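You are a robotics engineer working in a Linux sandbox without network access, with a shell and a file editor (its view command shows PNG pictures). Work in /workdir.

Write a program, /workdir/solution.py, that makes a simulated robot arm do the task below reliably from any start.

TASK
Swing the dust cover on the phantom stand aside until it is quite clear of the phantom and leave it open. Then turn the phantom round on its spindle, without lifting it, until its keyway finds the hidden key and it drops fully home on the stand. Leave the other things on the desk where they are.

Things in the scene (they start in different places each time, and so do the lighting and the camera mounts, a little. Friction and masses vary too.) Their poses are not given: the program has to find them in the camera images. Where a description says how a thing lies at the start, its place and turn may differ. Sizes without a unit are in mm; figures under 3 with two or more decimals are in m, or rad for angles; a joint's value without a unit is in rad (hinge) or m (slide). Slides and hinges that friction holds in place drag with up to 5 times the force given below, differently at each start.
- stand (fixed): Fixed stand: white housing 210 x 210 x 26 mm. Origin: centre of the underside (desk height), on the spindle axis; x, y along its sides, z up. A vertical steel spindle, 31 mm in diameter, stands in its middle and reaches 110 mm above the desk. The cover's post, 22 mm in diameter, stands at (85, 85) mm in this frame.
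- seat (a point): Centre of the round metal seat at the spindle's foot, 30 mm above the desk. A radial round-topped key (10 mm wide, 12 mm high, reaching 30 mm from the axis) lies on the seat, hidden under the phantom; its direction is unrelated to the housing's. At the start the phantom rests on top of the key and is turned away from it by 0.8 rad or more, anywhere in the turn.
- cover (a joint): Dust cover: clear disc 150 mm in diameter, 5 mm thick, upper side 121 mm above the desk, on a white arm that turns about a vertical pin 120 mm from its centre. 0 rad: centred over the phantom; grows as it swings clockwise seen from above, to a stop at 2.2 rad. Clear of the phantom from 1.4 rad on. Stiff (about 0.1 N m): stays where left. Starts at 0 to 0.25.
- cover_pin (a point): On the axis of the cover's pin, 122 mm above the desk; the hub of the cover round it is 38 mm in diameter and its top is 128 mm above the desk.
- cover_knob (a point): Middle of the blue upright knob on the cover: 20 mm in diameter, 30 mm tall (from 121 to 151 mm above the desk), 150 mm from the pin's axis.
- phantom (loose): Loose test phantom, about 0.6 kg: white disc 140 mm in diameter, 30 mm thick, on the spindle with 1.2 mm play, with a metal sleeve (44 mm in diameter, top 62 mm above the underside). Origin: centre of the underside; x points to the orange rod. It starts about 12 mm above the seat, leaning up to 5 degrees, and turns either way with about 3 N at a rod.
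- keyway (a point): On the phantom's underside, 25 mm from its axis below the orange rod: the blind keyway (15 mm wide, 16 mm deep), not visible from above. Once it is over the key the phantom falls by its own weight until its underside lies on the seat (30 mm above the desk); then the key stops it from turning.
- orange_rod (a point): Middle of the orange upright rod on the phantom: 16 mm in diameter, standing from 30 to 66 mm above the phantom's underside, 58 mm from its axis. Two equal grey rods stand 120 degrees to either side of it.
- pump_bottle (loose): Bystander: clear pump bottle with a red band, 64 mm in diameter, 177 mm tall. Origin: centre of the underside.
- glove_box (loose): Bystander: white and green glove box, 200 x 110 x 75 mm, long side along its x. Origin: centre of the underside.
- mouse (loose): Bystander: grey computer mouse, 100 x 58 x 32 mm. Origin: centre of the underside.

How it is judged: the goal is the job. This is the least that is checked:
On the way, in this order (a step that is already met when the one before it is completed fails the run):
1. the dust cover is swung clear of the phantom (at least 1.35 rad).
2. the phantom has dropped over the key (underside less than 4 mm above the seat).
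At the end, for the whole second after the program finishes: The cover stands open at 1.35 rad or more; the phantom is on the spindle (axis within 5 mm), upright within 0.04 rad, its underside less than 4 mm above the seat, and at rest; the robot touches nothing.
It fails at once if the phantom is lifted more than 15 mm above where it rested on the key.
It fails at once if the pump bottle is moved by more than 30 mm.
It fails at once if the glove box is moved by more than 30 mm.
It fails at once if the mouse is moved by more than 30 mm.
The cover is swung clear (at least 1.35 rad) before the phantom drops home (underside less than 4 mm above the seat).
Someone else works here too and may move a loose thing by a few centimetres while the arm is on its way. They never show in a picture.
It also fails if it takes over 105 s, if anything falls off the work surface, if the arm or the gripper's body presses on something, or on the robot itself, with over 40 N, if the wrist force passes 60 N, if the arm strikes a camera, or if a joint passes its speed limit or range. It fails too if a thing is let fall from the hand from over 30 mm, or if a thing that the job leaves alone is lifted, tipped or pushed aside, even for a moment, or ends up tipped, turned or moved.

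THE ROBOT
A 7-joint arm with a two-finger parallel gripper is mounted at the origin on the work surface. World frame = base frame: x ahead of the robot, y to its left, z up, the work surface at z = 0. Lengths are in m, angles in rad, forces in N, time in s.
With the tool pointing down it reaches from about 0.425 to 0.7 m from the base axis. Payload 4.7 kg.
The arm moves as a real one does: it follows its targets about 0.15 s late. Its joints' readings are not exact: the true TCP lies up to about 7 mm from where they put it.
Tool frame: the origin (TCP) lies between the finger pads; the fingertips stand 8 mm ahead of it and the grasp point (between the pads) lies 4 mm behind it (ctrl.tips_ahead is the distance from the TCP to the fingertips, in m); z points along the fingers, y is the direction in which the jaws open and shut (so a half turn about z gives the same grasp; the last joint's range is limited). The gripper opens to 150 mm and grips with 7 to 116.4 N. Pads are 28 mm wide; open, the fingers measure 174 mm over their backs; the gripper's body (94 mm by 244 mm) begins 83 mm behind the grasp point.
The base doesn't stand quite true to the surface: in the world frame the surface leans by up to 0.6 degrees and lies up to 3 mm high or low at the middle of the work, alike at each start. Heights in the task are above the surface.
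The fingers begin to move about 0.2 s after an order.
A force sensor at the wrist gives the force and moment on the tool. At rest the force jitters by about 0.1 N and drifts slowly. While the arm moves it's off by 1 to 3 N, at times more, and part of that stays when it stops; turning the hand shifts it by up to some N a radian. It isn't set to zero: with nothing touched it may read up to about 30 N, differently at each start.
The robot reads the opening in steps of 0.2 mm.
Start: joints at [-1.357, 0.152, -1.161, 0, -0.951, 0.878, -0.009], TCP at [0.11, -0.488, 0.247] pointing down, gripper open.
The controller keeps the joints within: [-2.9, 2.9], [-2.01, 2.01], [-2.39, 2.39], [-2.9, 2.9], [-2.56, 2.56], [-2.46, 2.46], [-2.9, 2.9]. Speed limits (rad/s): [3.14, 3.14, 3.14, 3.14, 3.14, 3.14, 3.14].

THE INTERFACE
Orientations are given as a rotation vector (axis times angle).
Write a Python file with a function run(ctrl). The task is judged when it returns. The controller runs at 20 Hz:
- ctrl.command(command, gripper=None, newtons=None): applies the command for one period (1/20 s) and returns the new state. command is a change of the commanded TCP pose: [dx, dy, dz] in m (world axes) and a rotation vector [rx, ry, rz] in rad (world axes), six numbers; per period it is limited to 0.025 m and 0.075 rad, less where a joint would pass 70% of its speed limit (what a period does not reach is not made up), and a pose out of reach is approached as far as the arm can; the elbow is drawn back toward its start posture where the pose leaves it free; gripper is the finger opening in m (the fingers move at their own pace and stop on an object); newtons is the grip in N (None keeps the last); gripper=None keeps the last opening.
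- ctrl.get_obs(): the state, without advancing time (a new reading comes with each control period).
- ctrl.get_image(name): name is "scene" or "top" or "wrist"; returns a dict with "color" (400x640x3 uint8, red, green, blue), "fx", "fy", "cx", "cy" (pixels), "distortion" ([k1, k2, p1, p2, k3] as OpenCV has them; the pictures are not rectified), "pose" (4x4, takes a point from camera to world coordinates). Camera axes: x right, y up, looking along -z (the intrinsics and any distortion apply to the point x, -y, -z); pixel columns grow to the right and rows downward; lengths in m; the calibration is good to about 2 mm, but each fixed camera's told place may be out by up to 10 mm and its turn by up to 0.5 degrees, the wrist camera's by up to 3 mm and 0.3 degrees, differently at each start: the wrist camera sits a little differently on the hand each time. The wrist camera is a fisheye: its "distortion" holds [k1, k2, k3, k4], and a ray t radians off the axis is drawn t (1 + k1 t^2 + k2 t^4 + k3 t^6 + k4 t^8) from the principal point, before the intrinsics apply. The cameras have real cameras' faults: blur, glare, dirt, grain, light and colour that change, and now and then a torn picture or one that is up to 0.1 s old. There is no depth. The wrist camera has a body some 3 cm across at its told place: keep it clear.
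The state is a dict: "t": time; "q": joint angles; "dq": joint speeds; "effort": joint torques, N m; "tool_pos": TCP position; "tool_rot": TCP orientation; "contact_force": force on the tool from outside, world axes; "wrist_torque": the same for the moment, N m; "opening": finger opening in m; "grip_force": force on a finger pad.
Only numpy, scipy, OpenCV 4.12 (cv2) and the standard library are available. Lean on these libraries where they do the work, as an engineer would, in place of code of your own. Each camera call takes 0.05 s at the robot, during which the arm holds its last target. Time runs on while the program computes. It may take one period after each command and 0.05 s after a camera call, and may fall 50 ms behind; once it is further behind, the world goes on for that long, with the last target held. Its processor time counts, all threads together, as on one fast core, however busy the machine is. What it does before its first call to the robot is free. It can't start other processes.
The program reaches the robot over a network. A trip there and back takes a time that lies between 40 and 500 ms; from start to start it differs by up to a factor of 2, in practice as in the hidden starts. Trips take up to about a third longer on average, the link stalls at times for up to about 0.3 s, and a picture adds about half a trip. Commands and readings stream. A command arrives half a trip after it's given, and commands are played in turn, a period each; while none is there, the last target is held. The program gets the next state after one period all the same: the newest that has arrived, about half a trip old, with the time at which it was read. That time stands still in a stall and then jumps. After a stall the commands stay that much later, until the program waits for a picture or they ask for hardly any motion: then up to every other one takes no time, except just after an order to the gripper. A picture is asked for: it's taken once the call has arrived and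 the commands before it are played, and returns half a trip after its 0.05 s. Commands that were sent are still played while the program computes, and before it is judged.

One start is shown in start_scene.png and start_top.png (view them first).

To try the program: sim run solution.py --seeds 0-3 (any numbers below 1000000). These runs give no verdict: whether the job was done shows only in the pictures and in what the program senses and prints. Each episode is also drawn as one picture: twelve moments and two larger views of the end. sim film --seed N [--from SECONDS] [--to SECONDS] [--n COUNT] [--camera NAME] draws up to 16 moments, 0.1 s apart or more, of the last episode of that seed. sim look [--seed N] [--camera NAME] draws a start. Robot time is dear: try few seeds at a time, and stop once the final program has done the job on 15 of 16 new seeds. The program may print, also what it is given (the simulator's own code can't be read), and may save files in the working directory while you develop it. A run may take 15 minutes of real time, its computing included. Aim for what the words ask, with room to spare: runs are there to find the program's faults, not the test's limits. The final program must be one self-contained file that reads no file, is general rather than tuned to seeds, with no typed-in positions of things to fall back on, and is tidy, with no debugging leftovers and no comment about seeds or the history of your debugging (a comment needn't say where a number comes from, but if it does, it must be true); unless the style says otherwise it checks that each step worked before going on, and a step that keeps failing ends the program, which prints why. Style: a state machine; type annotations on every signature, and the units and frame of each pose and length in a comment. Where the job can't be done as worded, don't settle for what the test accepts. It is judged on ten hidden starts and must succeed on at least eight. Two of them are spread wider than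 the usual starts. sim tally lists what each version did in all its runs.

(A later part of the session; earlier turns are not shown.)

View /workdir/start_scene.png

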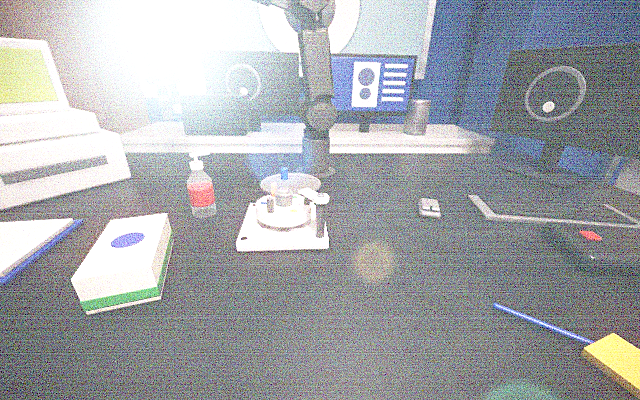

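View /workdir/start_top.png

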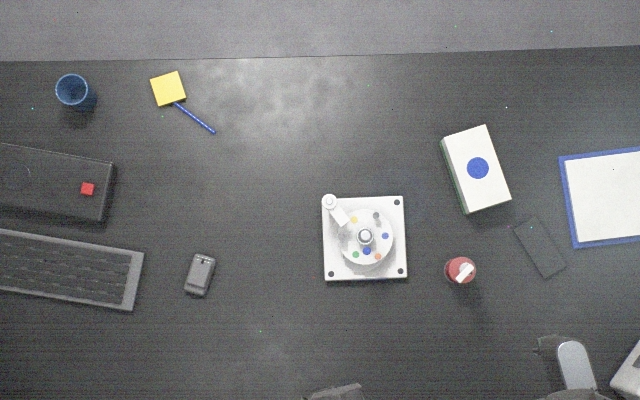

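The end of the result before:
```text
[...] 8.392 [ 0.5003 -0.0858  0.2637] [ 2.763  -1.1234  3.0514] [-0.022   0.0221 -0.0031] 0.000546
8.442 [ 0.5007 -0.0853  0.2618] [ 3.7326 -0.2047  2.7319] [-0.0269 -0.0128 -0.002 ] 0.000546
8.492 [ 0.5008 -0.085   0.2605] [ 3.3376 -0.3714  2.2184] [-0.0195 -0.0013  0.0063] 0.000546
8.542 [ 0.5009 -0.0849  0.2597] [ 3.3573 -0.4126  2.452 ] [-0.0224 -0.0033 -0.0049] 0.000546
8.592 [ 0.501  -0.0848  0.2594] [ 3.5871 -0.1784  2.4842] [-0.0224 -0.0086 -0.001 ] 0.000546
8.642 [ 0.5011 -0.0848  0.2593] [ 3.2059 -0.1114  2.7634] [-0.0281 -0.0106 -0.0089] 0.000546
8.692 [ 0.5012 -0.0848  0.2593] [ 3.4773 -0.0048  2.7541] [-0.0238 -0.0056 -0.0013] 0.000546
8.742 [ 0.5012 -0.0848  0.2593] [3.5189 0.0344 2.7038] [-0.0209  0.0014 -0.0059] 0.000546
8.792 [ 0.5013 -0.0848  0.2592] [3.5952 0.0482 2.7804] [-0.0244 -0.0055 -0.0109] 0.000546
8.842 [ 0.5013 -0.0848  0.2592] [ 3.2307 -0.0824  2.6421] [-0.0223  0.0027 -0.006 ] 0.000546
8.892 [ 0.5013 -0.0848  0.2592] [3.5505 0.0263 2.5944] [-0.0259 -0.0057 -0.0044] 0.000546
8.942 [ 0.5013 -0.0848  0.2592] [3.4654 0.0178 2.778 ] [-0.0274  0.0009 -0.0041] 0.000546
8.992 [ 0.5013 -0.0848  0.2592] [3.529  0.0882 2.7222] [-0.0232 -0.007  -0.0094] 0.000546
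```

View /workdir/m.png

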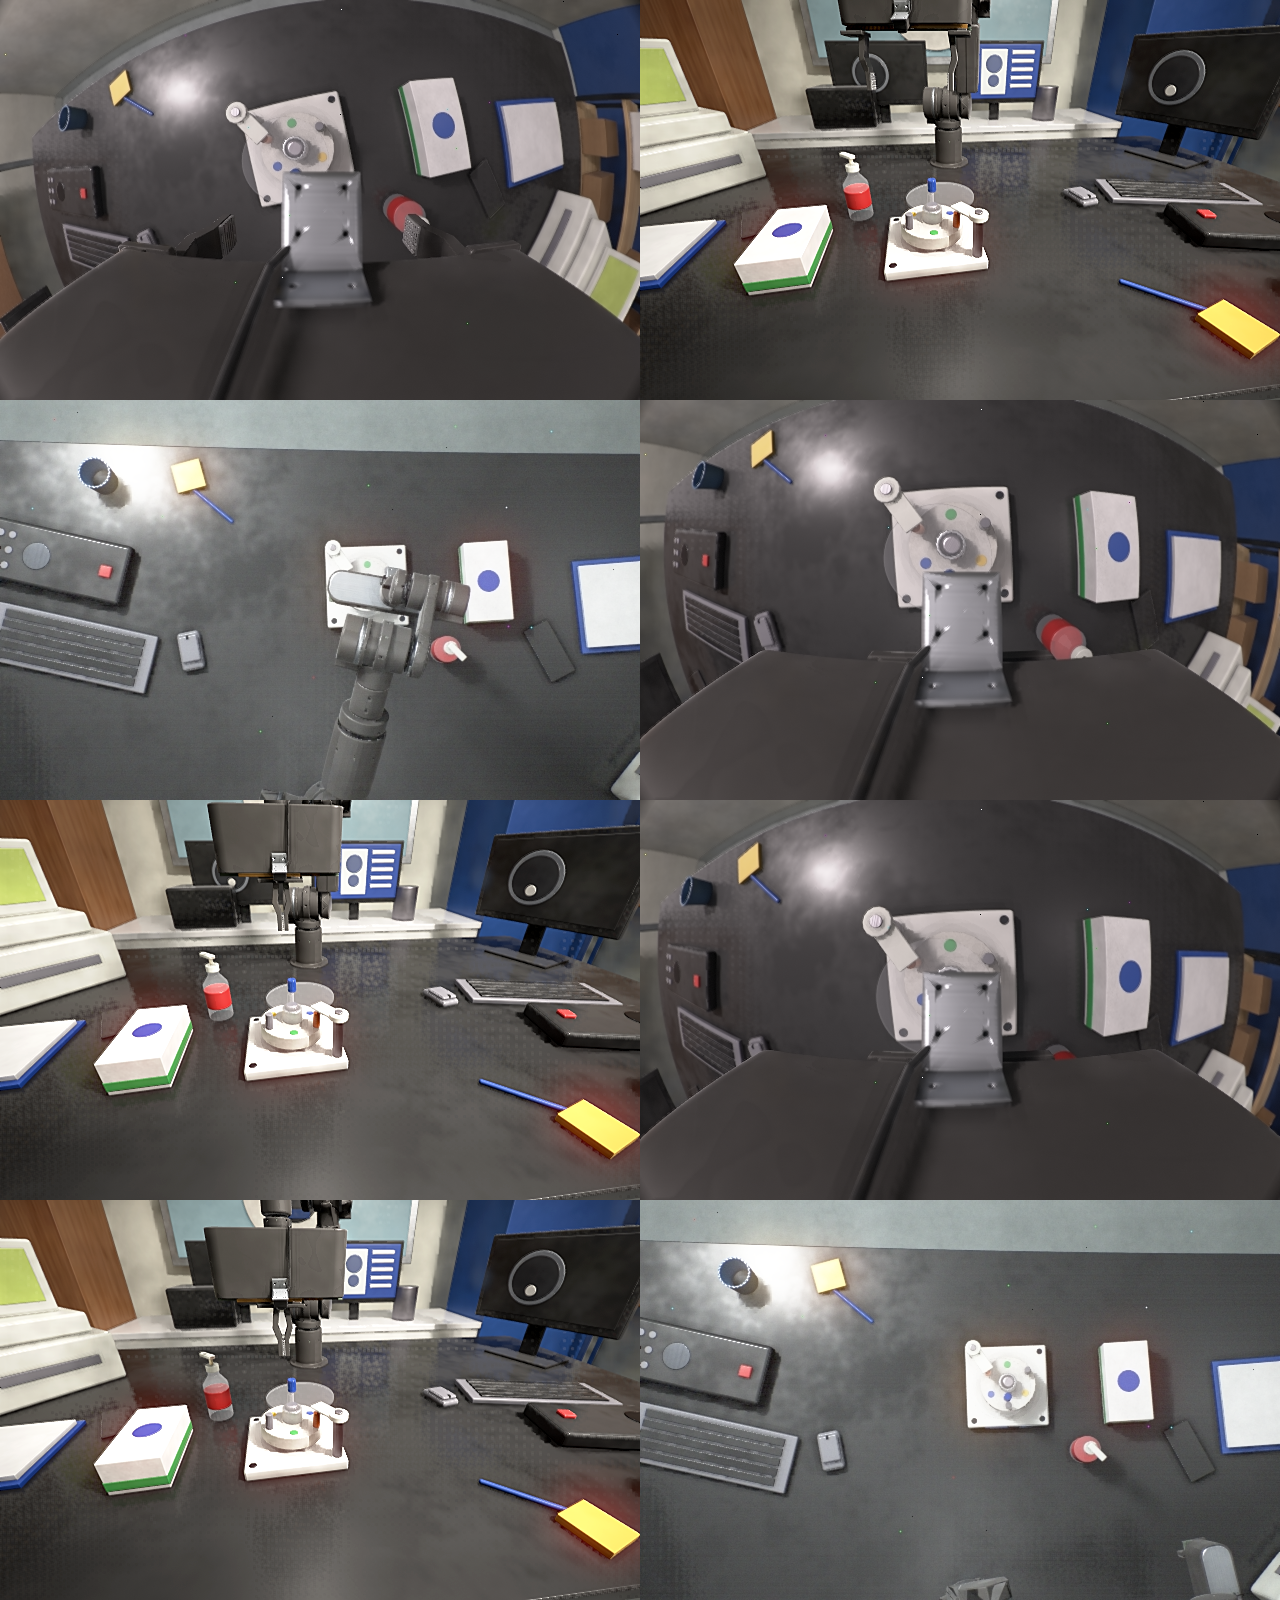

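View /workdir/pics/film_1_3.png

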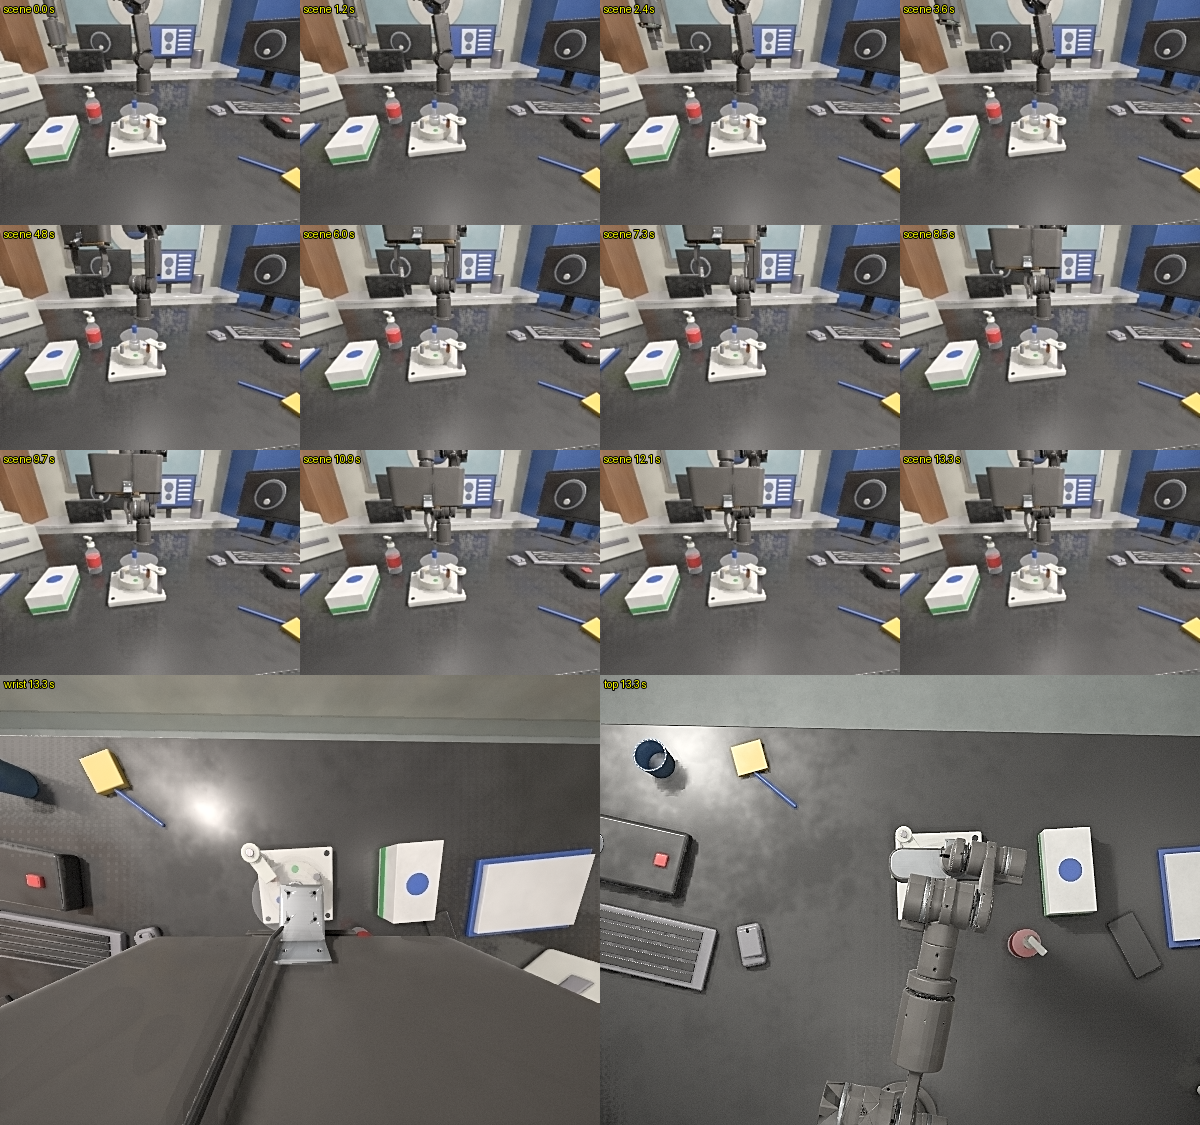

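```bash
cd /workdir; cat > viz.py <<'E'
import cv2,numpy as np,pickle
def project(im,P,fish):
    T=im['pose']; C=((P.reshape(-1,3)-T[:3,3])@T[:3,:3])*[1,-1,-1]
    K=np.array([[im['fx'],0,im['cx']],[0,im['fy'],im['cy']],[0,0,1]])
    if fish: uv=cv2.fisheye.projectPoints(C[None],np.zeros(3),np.zeros(3),K,im['distortion'])[0]
    else: uv=cv2.projectPoints(C,np.zeros(3),np.zeros(3),K,im['distortion'])[0]
    return uv.reshape(P.shape[:-1]+(2,))
def ortho(im,c,z,half,res,fish):
    g=np.arange(half,-half,-res); X,Y=np.meshgrid(c[0]+g,c[1]+g,indexing='ij')
    uv=project(im,np.stack([X,Y,np.full_like(X,z)],-1),fish).astype(np.float32)
    return cv2.remap(im['color'],uv,None,cv2.INTER_CUBIC)
E
python3 -c "
from viz import *
D,L=pickle.load(open('data/probe1.pkl','rb'))
c=(0.545,-0.105)
a=[ortho(D[i][1],c,.026,.15,.0005,D[i][0]=='wrist') for i in (0,5,8)]
a.append(cv2.resize(D[9][1]['color'][165:290,230:355],(600,600),interpolation=cv2.INTER_CUBIC))
cv2.imwrite('m.png',np.vstack([np.hstack(a[:2]),np.hstack(a[2:])])[...,::-1])
cv2.imwrite('m2.png',cv2.resize(D[9][1]['color'][0:160,170:370],None,fx=5,fy=5,interpolation=cv2.INTER_CUBIC)[...,::-1])
"
```

View /workdir/m.png

View /workdir/m2.png

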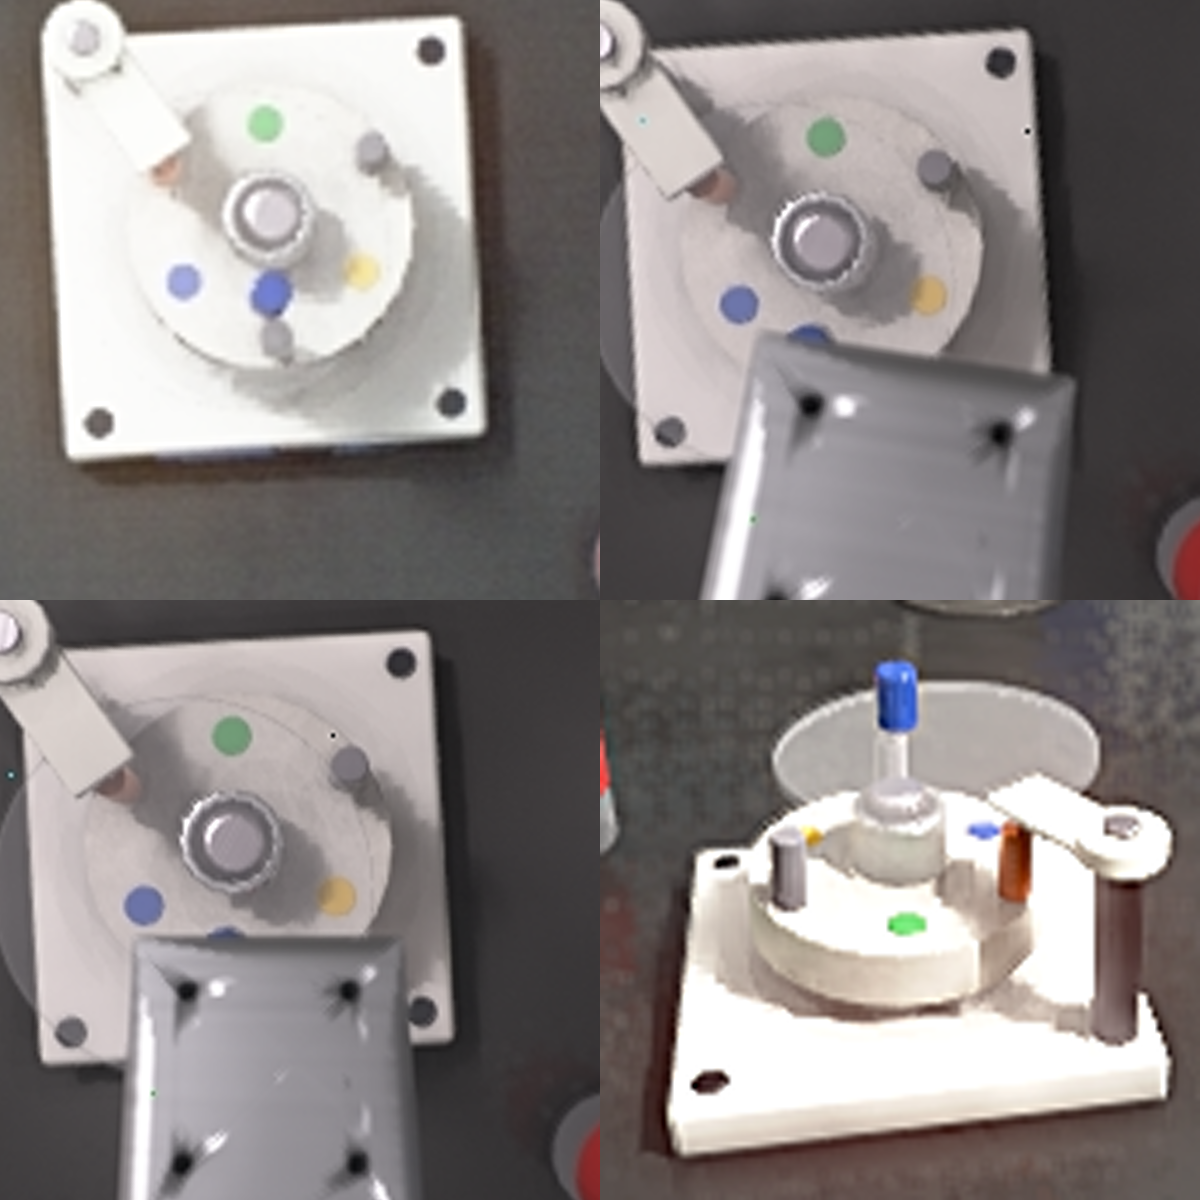

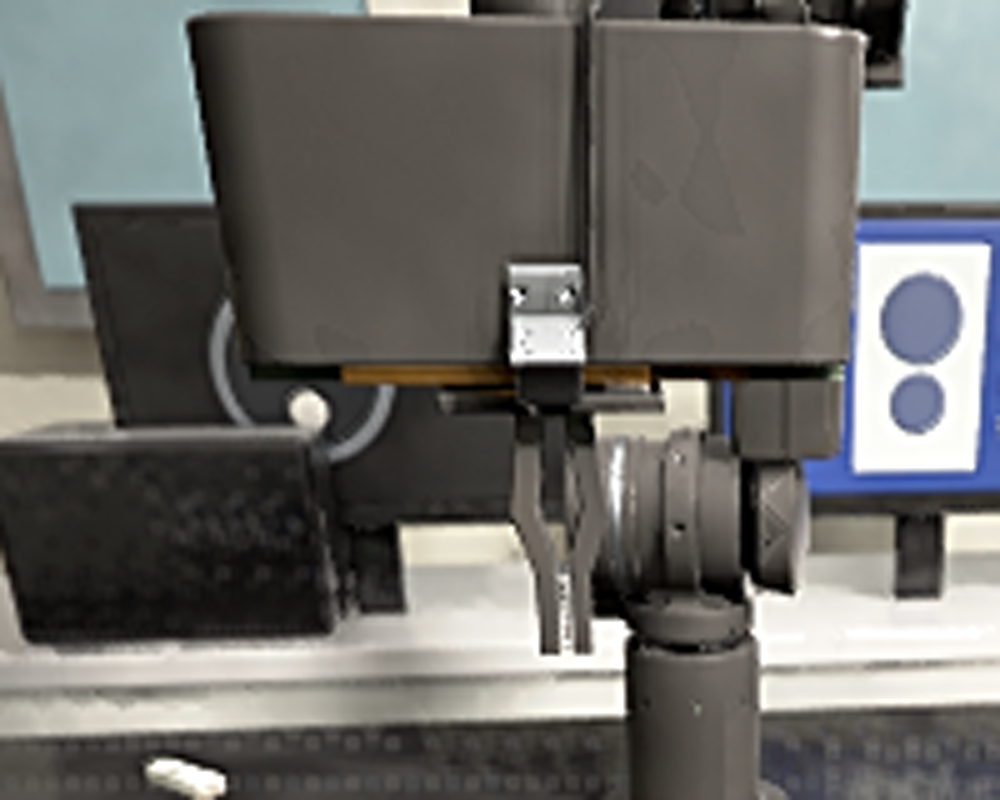

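```bash
cd /workdir; mkdir -p looks; for s in $(seq 0 39); do f=$(sim look --seed $s --camera top | sed 's/picture: //'); cp $f looks/top_$s.png; done; python3 -c "
import cv2,numpy as np
im=[cv2.imread(f'looks/top_{i}.png')[60:360,160:560] for i in range(7,37)]
cv2.imwrite('m.png',np.vstack([np.hstack(im[i:i+5]) for i in range(0,30,5)]))
"
cat > kin.py <<'E'
import pickle,numpy as np
np.set_printoptions(precision=4,suppress=True)
D,L=pickle.load(open('data/probe1.pkl','rb'))
q=np.array([o['q'] for o in L]);p=np.array([o['tool_pos'] for o in L])
r=p[:,0]*np.cos(q[:,0])+p[:,1]*np.sin(q[:,0]); t=-p[:,0]*np.sin(q[:,0])+p[:,1]*np.cos(q[:,0])
print(t.min(),t.max())
a=np.cumsum(np.c_[q[:,1],-q[:,2],-q[:,4],q[:,5]],1)
A=np.exp(1j*a); A=np.c_[A,np.ones(len(a))]
x,res,_,s=np.linalg.lstsq(A,p[:,2]+1j*r,rcond=None); print(x,res,s)
E
python3 kin.py
```

View /workdir/m.png

```text
0.0007073975172923741 0.006542945603575642
[0.3418-0.0025j 0.377 +0.0029j 0.109 +0.0021j 0.3553-0.0037j
 0.2412-0.0006j] [0.] [29.7971  1.3005  0.6609  0.0837  0.0178]
```

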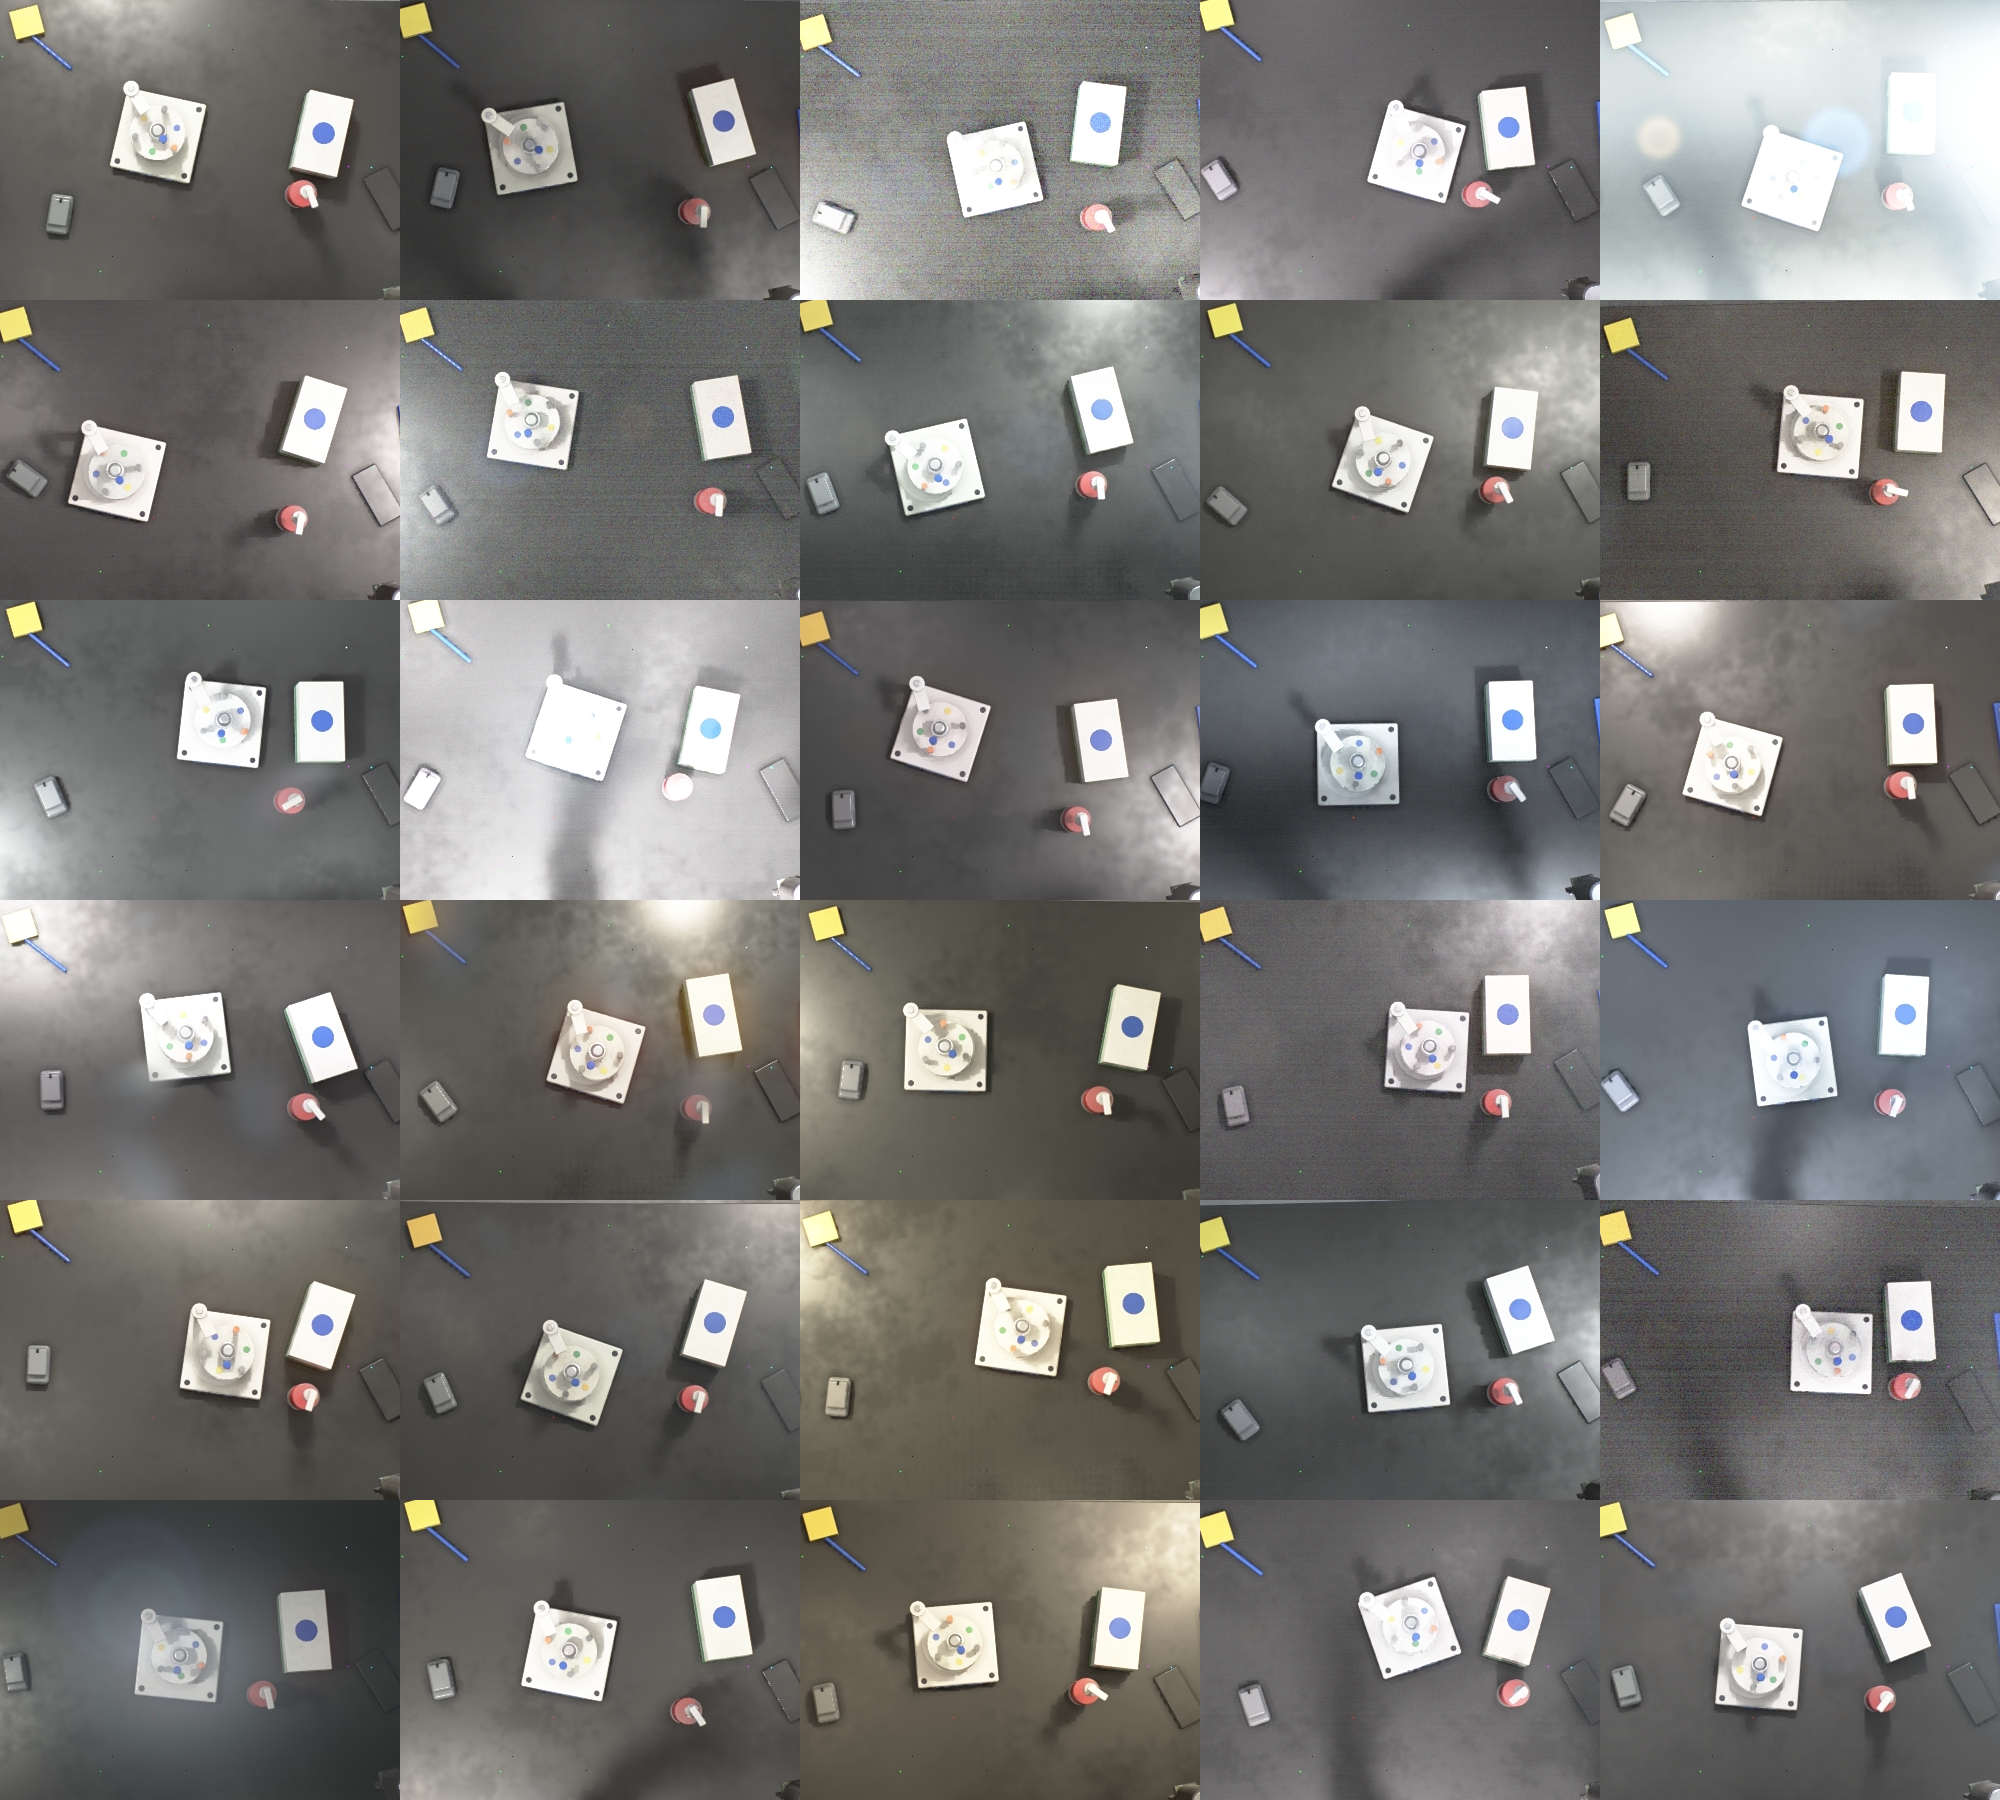

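```bash
cd /workdir; cat > vis.py <<'E'
from __future__ import annotations
from dataclasses import dataclass
import cv2, numpy as np
from scipy.optimize import least_squares
from scipy import ndimage
Array=np.ndarray
HOUSING_HALF=0.105; HOUSING_TOP=0.026; SCREW_XY=0.088
def heading(a): 
    a=np.asarray(a,float); return np.stack([np.cos(a),np.sin(a),np.zeros_like(a)],-1)
@dataclass
class Stand:
    origin: Array
    yaw: float
    def to_world(self,p):
        c,s=np.cos(self.yaw),np.sin(self.yaw)
        return self.origin+np.asarray(p)@np.array([[c,s,0],[-s,c,0],[0,0,1]])
class Picture:
    def __init__(self,shot,fisheye):
        self.color=shot['color'].astype(np.float32); self.grey=self.color.mean(2)
        self.pose=shot['pose']; self.fisheye=fisheye; self.d=np.asarray(shot['distortion'],float)
        self.K=np.array([[shot['fx'],0,shot['cx']],[0,shot['fy'],shot['cy']],[0,0,1]])
    def project(self,P):
        C=((P.reshape(-1,3)-self.pose[:3,3])@self.pose[:3,:3])*[1,-1,-1]
        f=cv2.fisheye.projectPoints if self.fisheye else cv2.projectPoints
        return f(C[None],np.zeros(3),np.zeros(3),self.K,self.d)[0].reshape(P.shape[:-1]+(2,))
    def sample(self,img,P):
        return cv2.remap(img,self.project(P).astype(np.float32),None,cv2.INTER_CUBIC,borderMode=cv2.BORDER_REPLICATE)
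    def plan(self,img,stand,z,half,res):
        n=2*int(round(half/res))+1; g=(np.arange(n)-n//2)*res
        X,Y=np.meshgrid(g,g)
        return self.sample(img,stand.to_world(np.stack([X,Y,np.full_like(X,z)],-1)))
def find_square(pic,guess,reach,yaws,res=0.0025):
    half=reach+0.17
    plan=cv2.GaussianBlur(pic.plan(pic.grey,guess,HOUSING_TOP,half,res),(0,0),1.2)
    n=plan.shape[0]; m=n//2; h=int(round(HOUSING_HALF/res)); L=2*int(0.09/res)+1
    best=(-1,)
    r=int(reach/res)
    for yaw in yaws:
        t=cv2.warpAffine(plan,cv2.getRotationMatrix2D((m,m),np.degrees(yaw),1),(n,n),borderMode=cv2.BORDER_REPLICATE)
        gx=cv2.Sobel(t,cv2.CV_32F,1,0)/8; gy=cv2.Sobel(t,cv2.CV_32F,0,1)/8
        mag=cv2.magnitude(gx,gy)+2.0
        ex=cv2.blur(gx/mag,(1,L)); ey=cv2.blur(gy/mag,(L,1))
        w=lambda a,dx,dy:a[m-r+dy:m+r+1+dy,m-r+dx:m+r+1+dx]
        S=np.stack([w(ex,-h,0),-w(ex,h,0),w(ey,0,-h),-w(ey,0,h)])
        sc=(S.mean(0)+S.min(0))/2
        _,v,_,(i,j)=cv2.minMaxLoc(sc)
        if v>best[0]: best=(v,yaw,i-r,j-r)
    v,yaw,i,j=best
    return Stand(Stand(guess.origin,guess.yaw+yaw).to_world([i*res,j*res,0]),guess.yaw+yaw),v
E
cat > t1.py <<'E'
from vis import *
import pickle,time
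D,L=pickle.load(open('data/probe1.pkl','rb'))
out=[]
for s in range(40):
    sh=dict(D[0][1]); sh['color']=cv2.imread(f'looks/top_{s}.png')[...,::-1]
    p=Picture(sh,False); t=time.process_time()
    st,v=find_square(p,Stand(np.array([.55,0,0]),0),0.35,np.radians(np.arange(-45,45,3)))
    t=time.process_time()-t
    pl=cv2.GaussianBlur(p.plan(p.grey,st,.026,.13,.002),(0,0),1)
    bh=cv2.morphologyEx(pl,cv2.MORPH_BLACKHAT,cv2.getStructuringElement(cv2.MORPH_ELLIPSE,(13,13)))
    k=[bh[65+44*b-2:65+44*b+3,65+44*a-2:65+44*a+3].mean() for a,b in((1,1),(-1,1),(-1,-1),(1,-1))]
    print(s,st.origin.round(3),round(st.yaw,2),round(v,2),round(t,2),np.round(k))
    out.append(p.plan(p.color,st,.026,.13,.0013).clip(0,255))
cv2.imwrite('m.png',np.vstack([np.hstack(out[i:i+8]) for i in range(0,40,8)])[...,::-1])
E
python3 t1.py
for s in 0 6 9 11 18 32 8 19; do f=$(sim look --seed $s --camera wrist | sed 's/picture: //'); cp $f looks/wrist_$s.png;  f=$(sim look --seed $s --camera scene | sed 's/picture: //'); cp $f looks/scene_$s.png; done; python3 -c "
import cv2,numpy as np
im=[cv2.resize(cv2.imread(f'looks/{c}_{i}.png'),None,fx=.75,fy=.75,interpolation=cv2.INTER_AREA) for i in (0,6,9,11,18,32,8,19) for c in ('wrist','scene')]
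cv2.imwrite('m2.png',np.vstack([np.hstack(im[i:i+4]) for i in range(0,16,4)]))
"
```

View /workdir/m.png

View /workdir/m2.png

```text
0 [0.582 0.026 0.   ] -0.31 0.91 0.41 [  8.  67. 123. 118.]
1 [0.554 0.136 0.   ] 0.37 0.91 0.46 [ 1. 50. 67. 89.]
2 [ 0.428 -0.092  0.   ] -0.31 0.86 0.42 [ 43.  94. 124. 113.]
3 [ 0.574 -0.088  0.   ] 0.1 0.87 0.42 [ 30.  49.  88. 106.]
4 [ 0.489 -0.004  0.   ] -0.26 0.9 0.42 [  5.  59.  82. 125.]
5 [0.447 0.099 0.   ] -0.1 0.9 0.43 [  2.  83. 104. 113.]
6 [0.518 0.008 0.   ] -0.1 0.91 0.37 [  0.  98. 113.  94.]
7 [0.55  0.036 0.   ] -0.21 0.92 0.33 [ 22. 108. 120. 110.]
8 [0.514 0.107 0.   ] 0.21 0.9 0.41 [  6.  83. 109. 111.]
9 [ 0.465 -0.059  0.   ] 0.21 0.9 0.42 [ 2. 69. 77. 83.]
10 [ 0.503 -0.115  0.   ] -0.21 0.89 0.41 [  8.  29.  64. 104.]
11 [ 0.435 -0.055  0.   ] -0.31 0.84 0.42 [ 0. 62. 27. 13.]
12 [0.447 0.142 0.   ] -0.21 0.92 0.43 [  4. 103. 139. 123.]
13 [0.577 0.105 0.   ] -0.16 0.91 0.42 [ 11.  88.  98. 103.]
14 [0.468 0.092 0.   ] 0.26 0.91 0.44 [  5.  86. 102. 109.]
15 [ 0.483 -0.028  0.   ] -0.31 0.9 0.37 [  9. 124. 133. 114.]
16 [ 0.552 -0.123  0.   ] -0.1 0.89 0.41 [  5. 122.  72.  71.]
17 [ 0.583 -0.127  0.   ] -0.05 0.91 0.42 [ 27.  64. 122. 131.]
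18 [ 0.563 -0.007  0.   ] -0.31 0.88 0.4 [ 0. 14. 49. 53.]
19 [0.556 0.085 0.   ] -0.31 0.92 0.43 [  9. 117.  95.  86.]
20 [0.475 0.038 0.   ] 0.0 0.91 0.43 [ 3. 69. 75. 82.]
21 [0.469 0.102 0.   ] -0.26 0.91 0.42 [  7.  95. 112. 108.]
22 [ 0.548 -0.033  0.   ] 0.1 0.88 0.42 [  3.  33. 101.  81.]
23 [ 0.504 -0.061  0.   ] -0.31 0.89 0.42 [13. 74. 79. 67.]
24 [0.51  0.068 0.   ] 0.0 0.9 0.42 [ 10. 119. 134. 134.]
25 [ 0.515 -0.143  0.   ] -0.05 0.85 0.4 [  6. 126. 112.  90.]
26 [ 0.485 -0.052  0.   ] 0.1 0.9 0.47 [13. 64. 71. 66.]
27 [ 0.505 -0.137  0.   ] -0.16 0.85 0.43 [ 18. 100. 108.  96.]
28 [0.45  0.001 0.   ] -0.31 0.91 0.45 [ 20. 100. 118. 123.]
29 [ 0.565 -0.125  0.   ] -0.1 0.89 0.47 [ 18.  98. 126. 116.]
30 [ 0.466 -0.087  0.   ] 0.1 0.9 0.4 [  5. 127. 120.  98.]
31 [ 0.508 -0.155  0.   ] 0.0 0.88 0.4 [ 16.  74.  97. 131.]
32 [ 0.493 -0.019  0.   ] -0.1 0.83 0.46 [ 6. 58. 68. 61.]
33 [0.503 0.007 0.   ] -0.16 0.9 0.42 [  2. 101. 126. 129.]
34 [0.525 0.043 0.   ] 0.1 0.9 0.45 [  6.  91. 113.  98.]
35 [ 0.573 -0.096  0.   ] 0.37 0.9 0.43 [  6. 112. 124. 105.]
36 [0.469 0.032 0.   ] -0.05 0.88 0.44 [ 14.  98. 111. 109.]
37 [ 0.449 -0.031  0.   ] 0.16 0.87 0.42 [ 5. 82. 90. 92.]
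38 [0.506 0.015 0.   ] 0.1 0.89 0.42 [ 10. 118. 127. 126.]
39 [0.509 0.04  0.   ] -0.1 0.88 0.43 [  5. 109. 118.  88.]
[ WARN:0@6.484] global loadsave.cpp:1063 imwrite_ Unsupported depth image for selected encoder is fallbacked to CV_8U.
```

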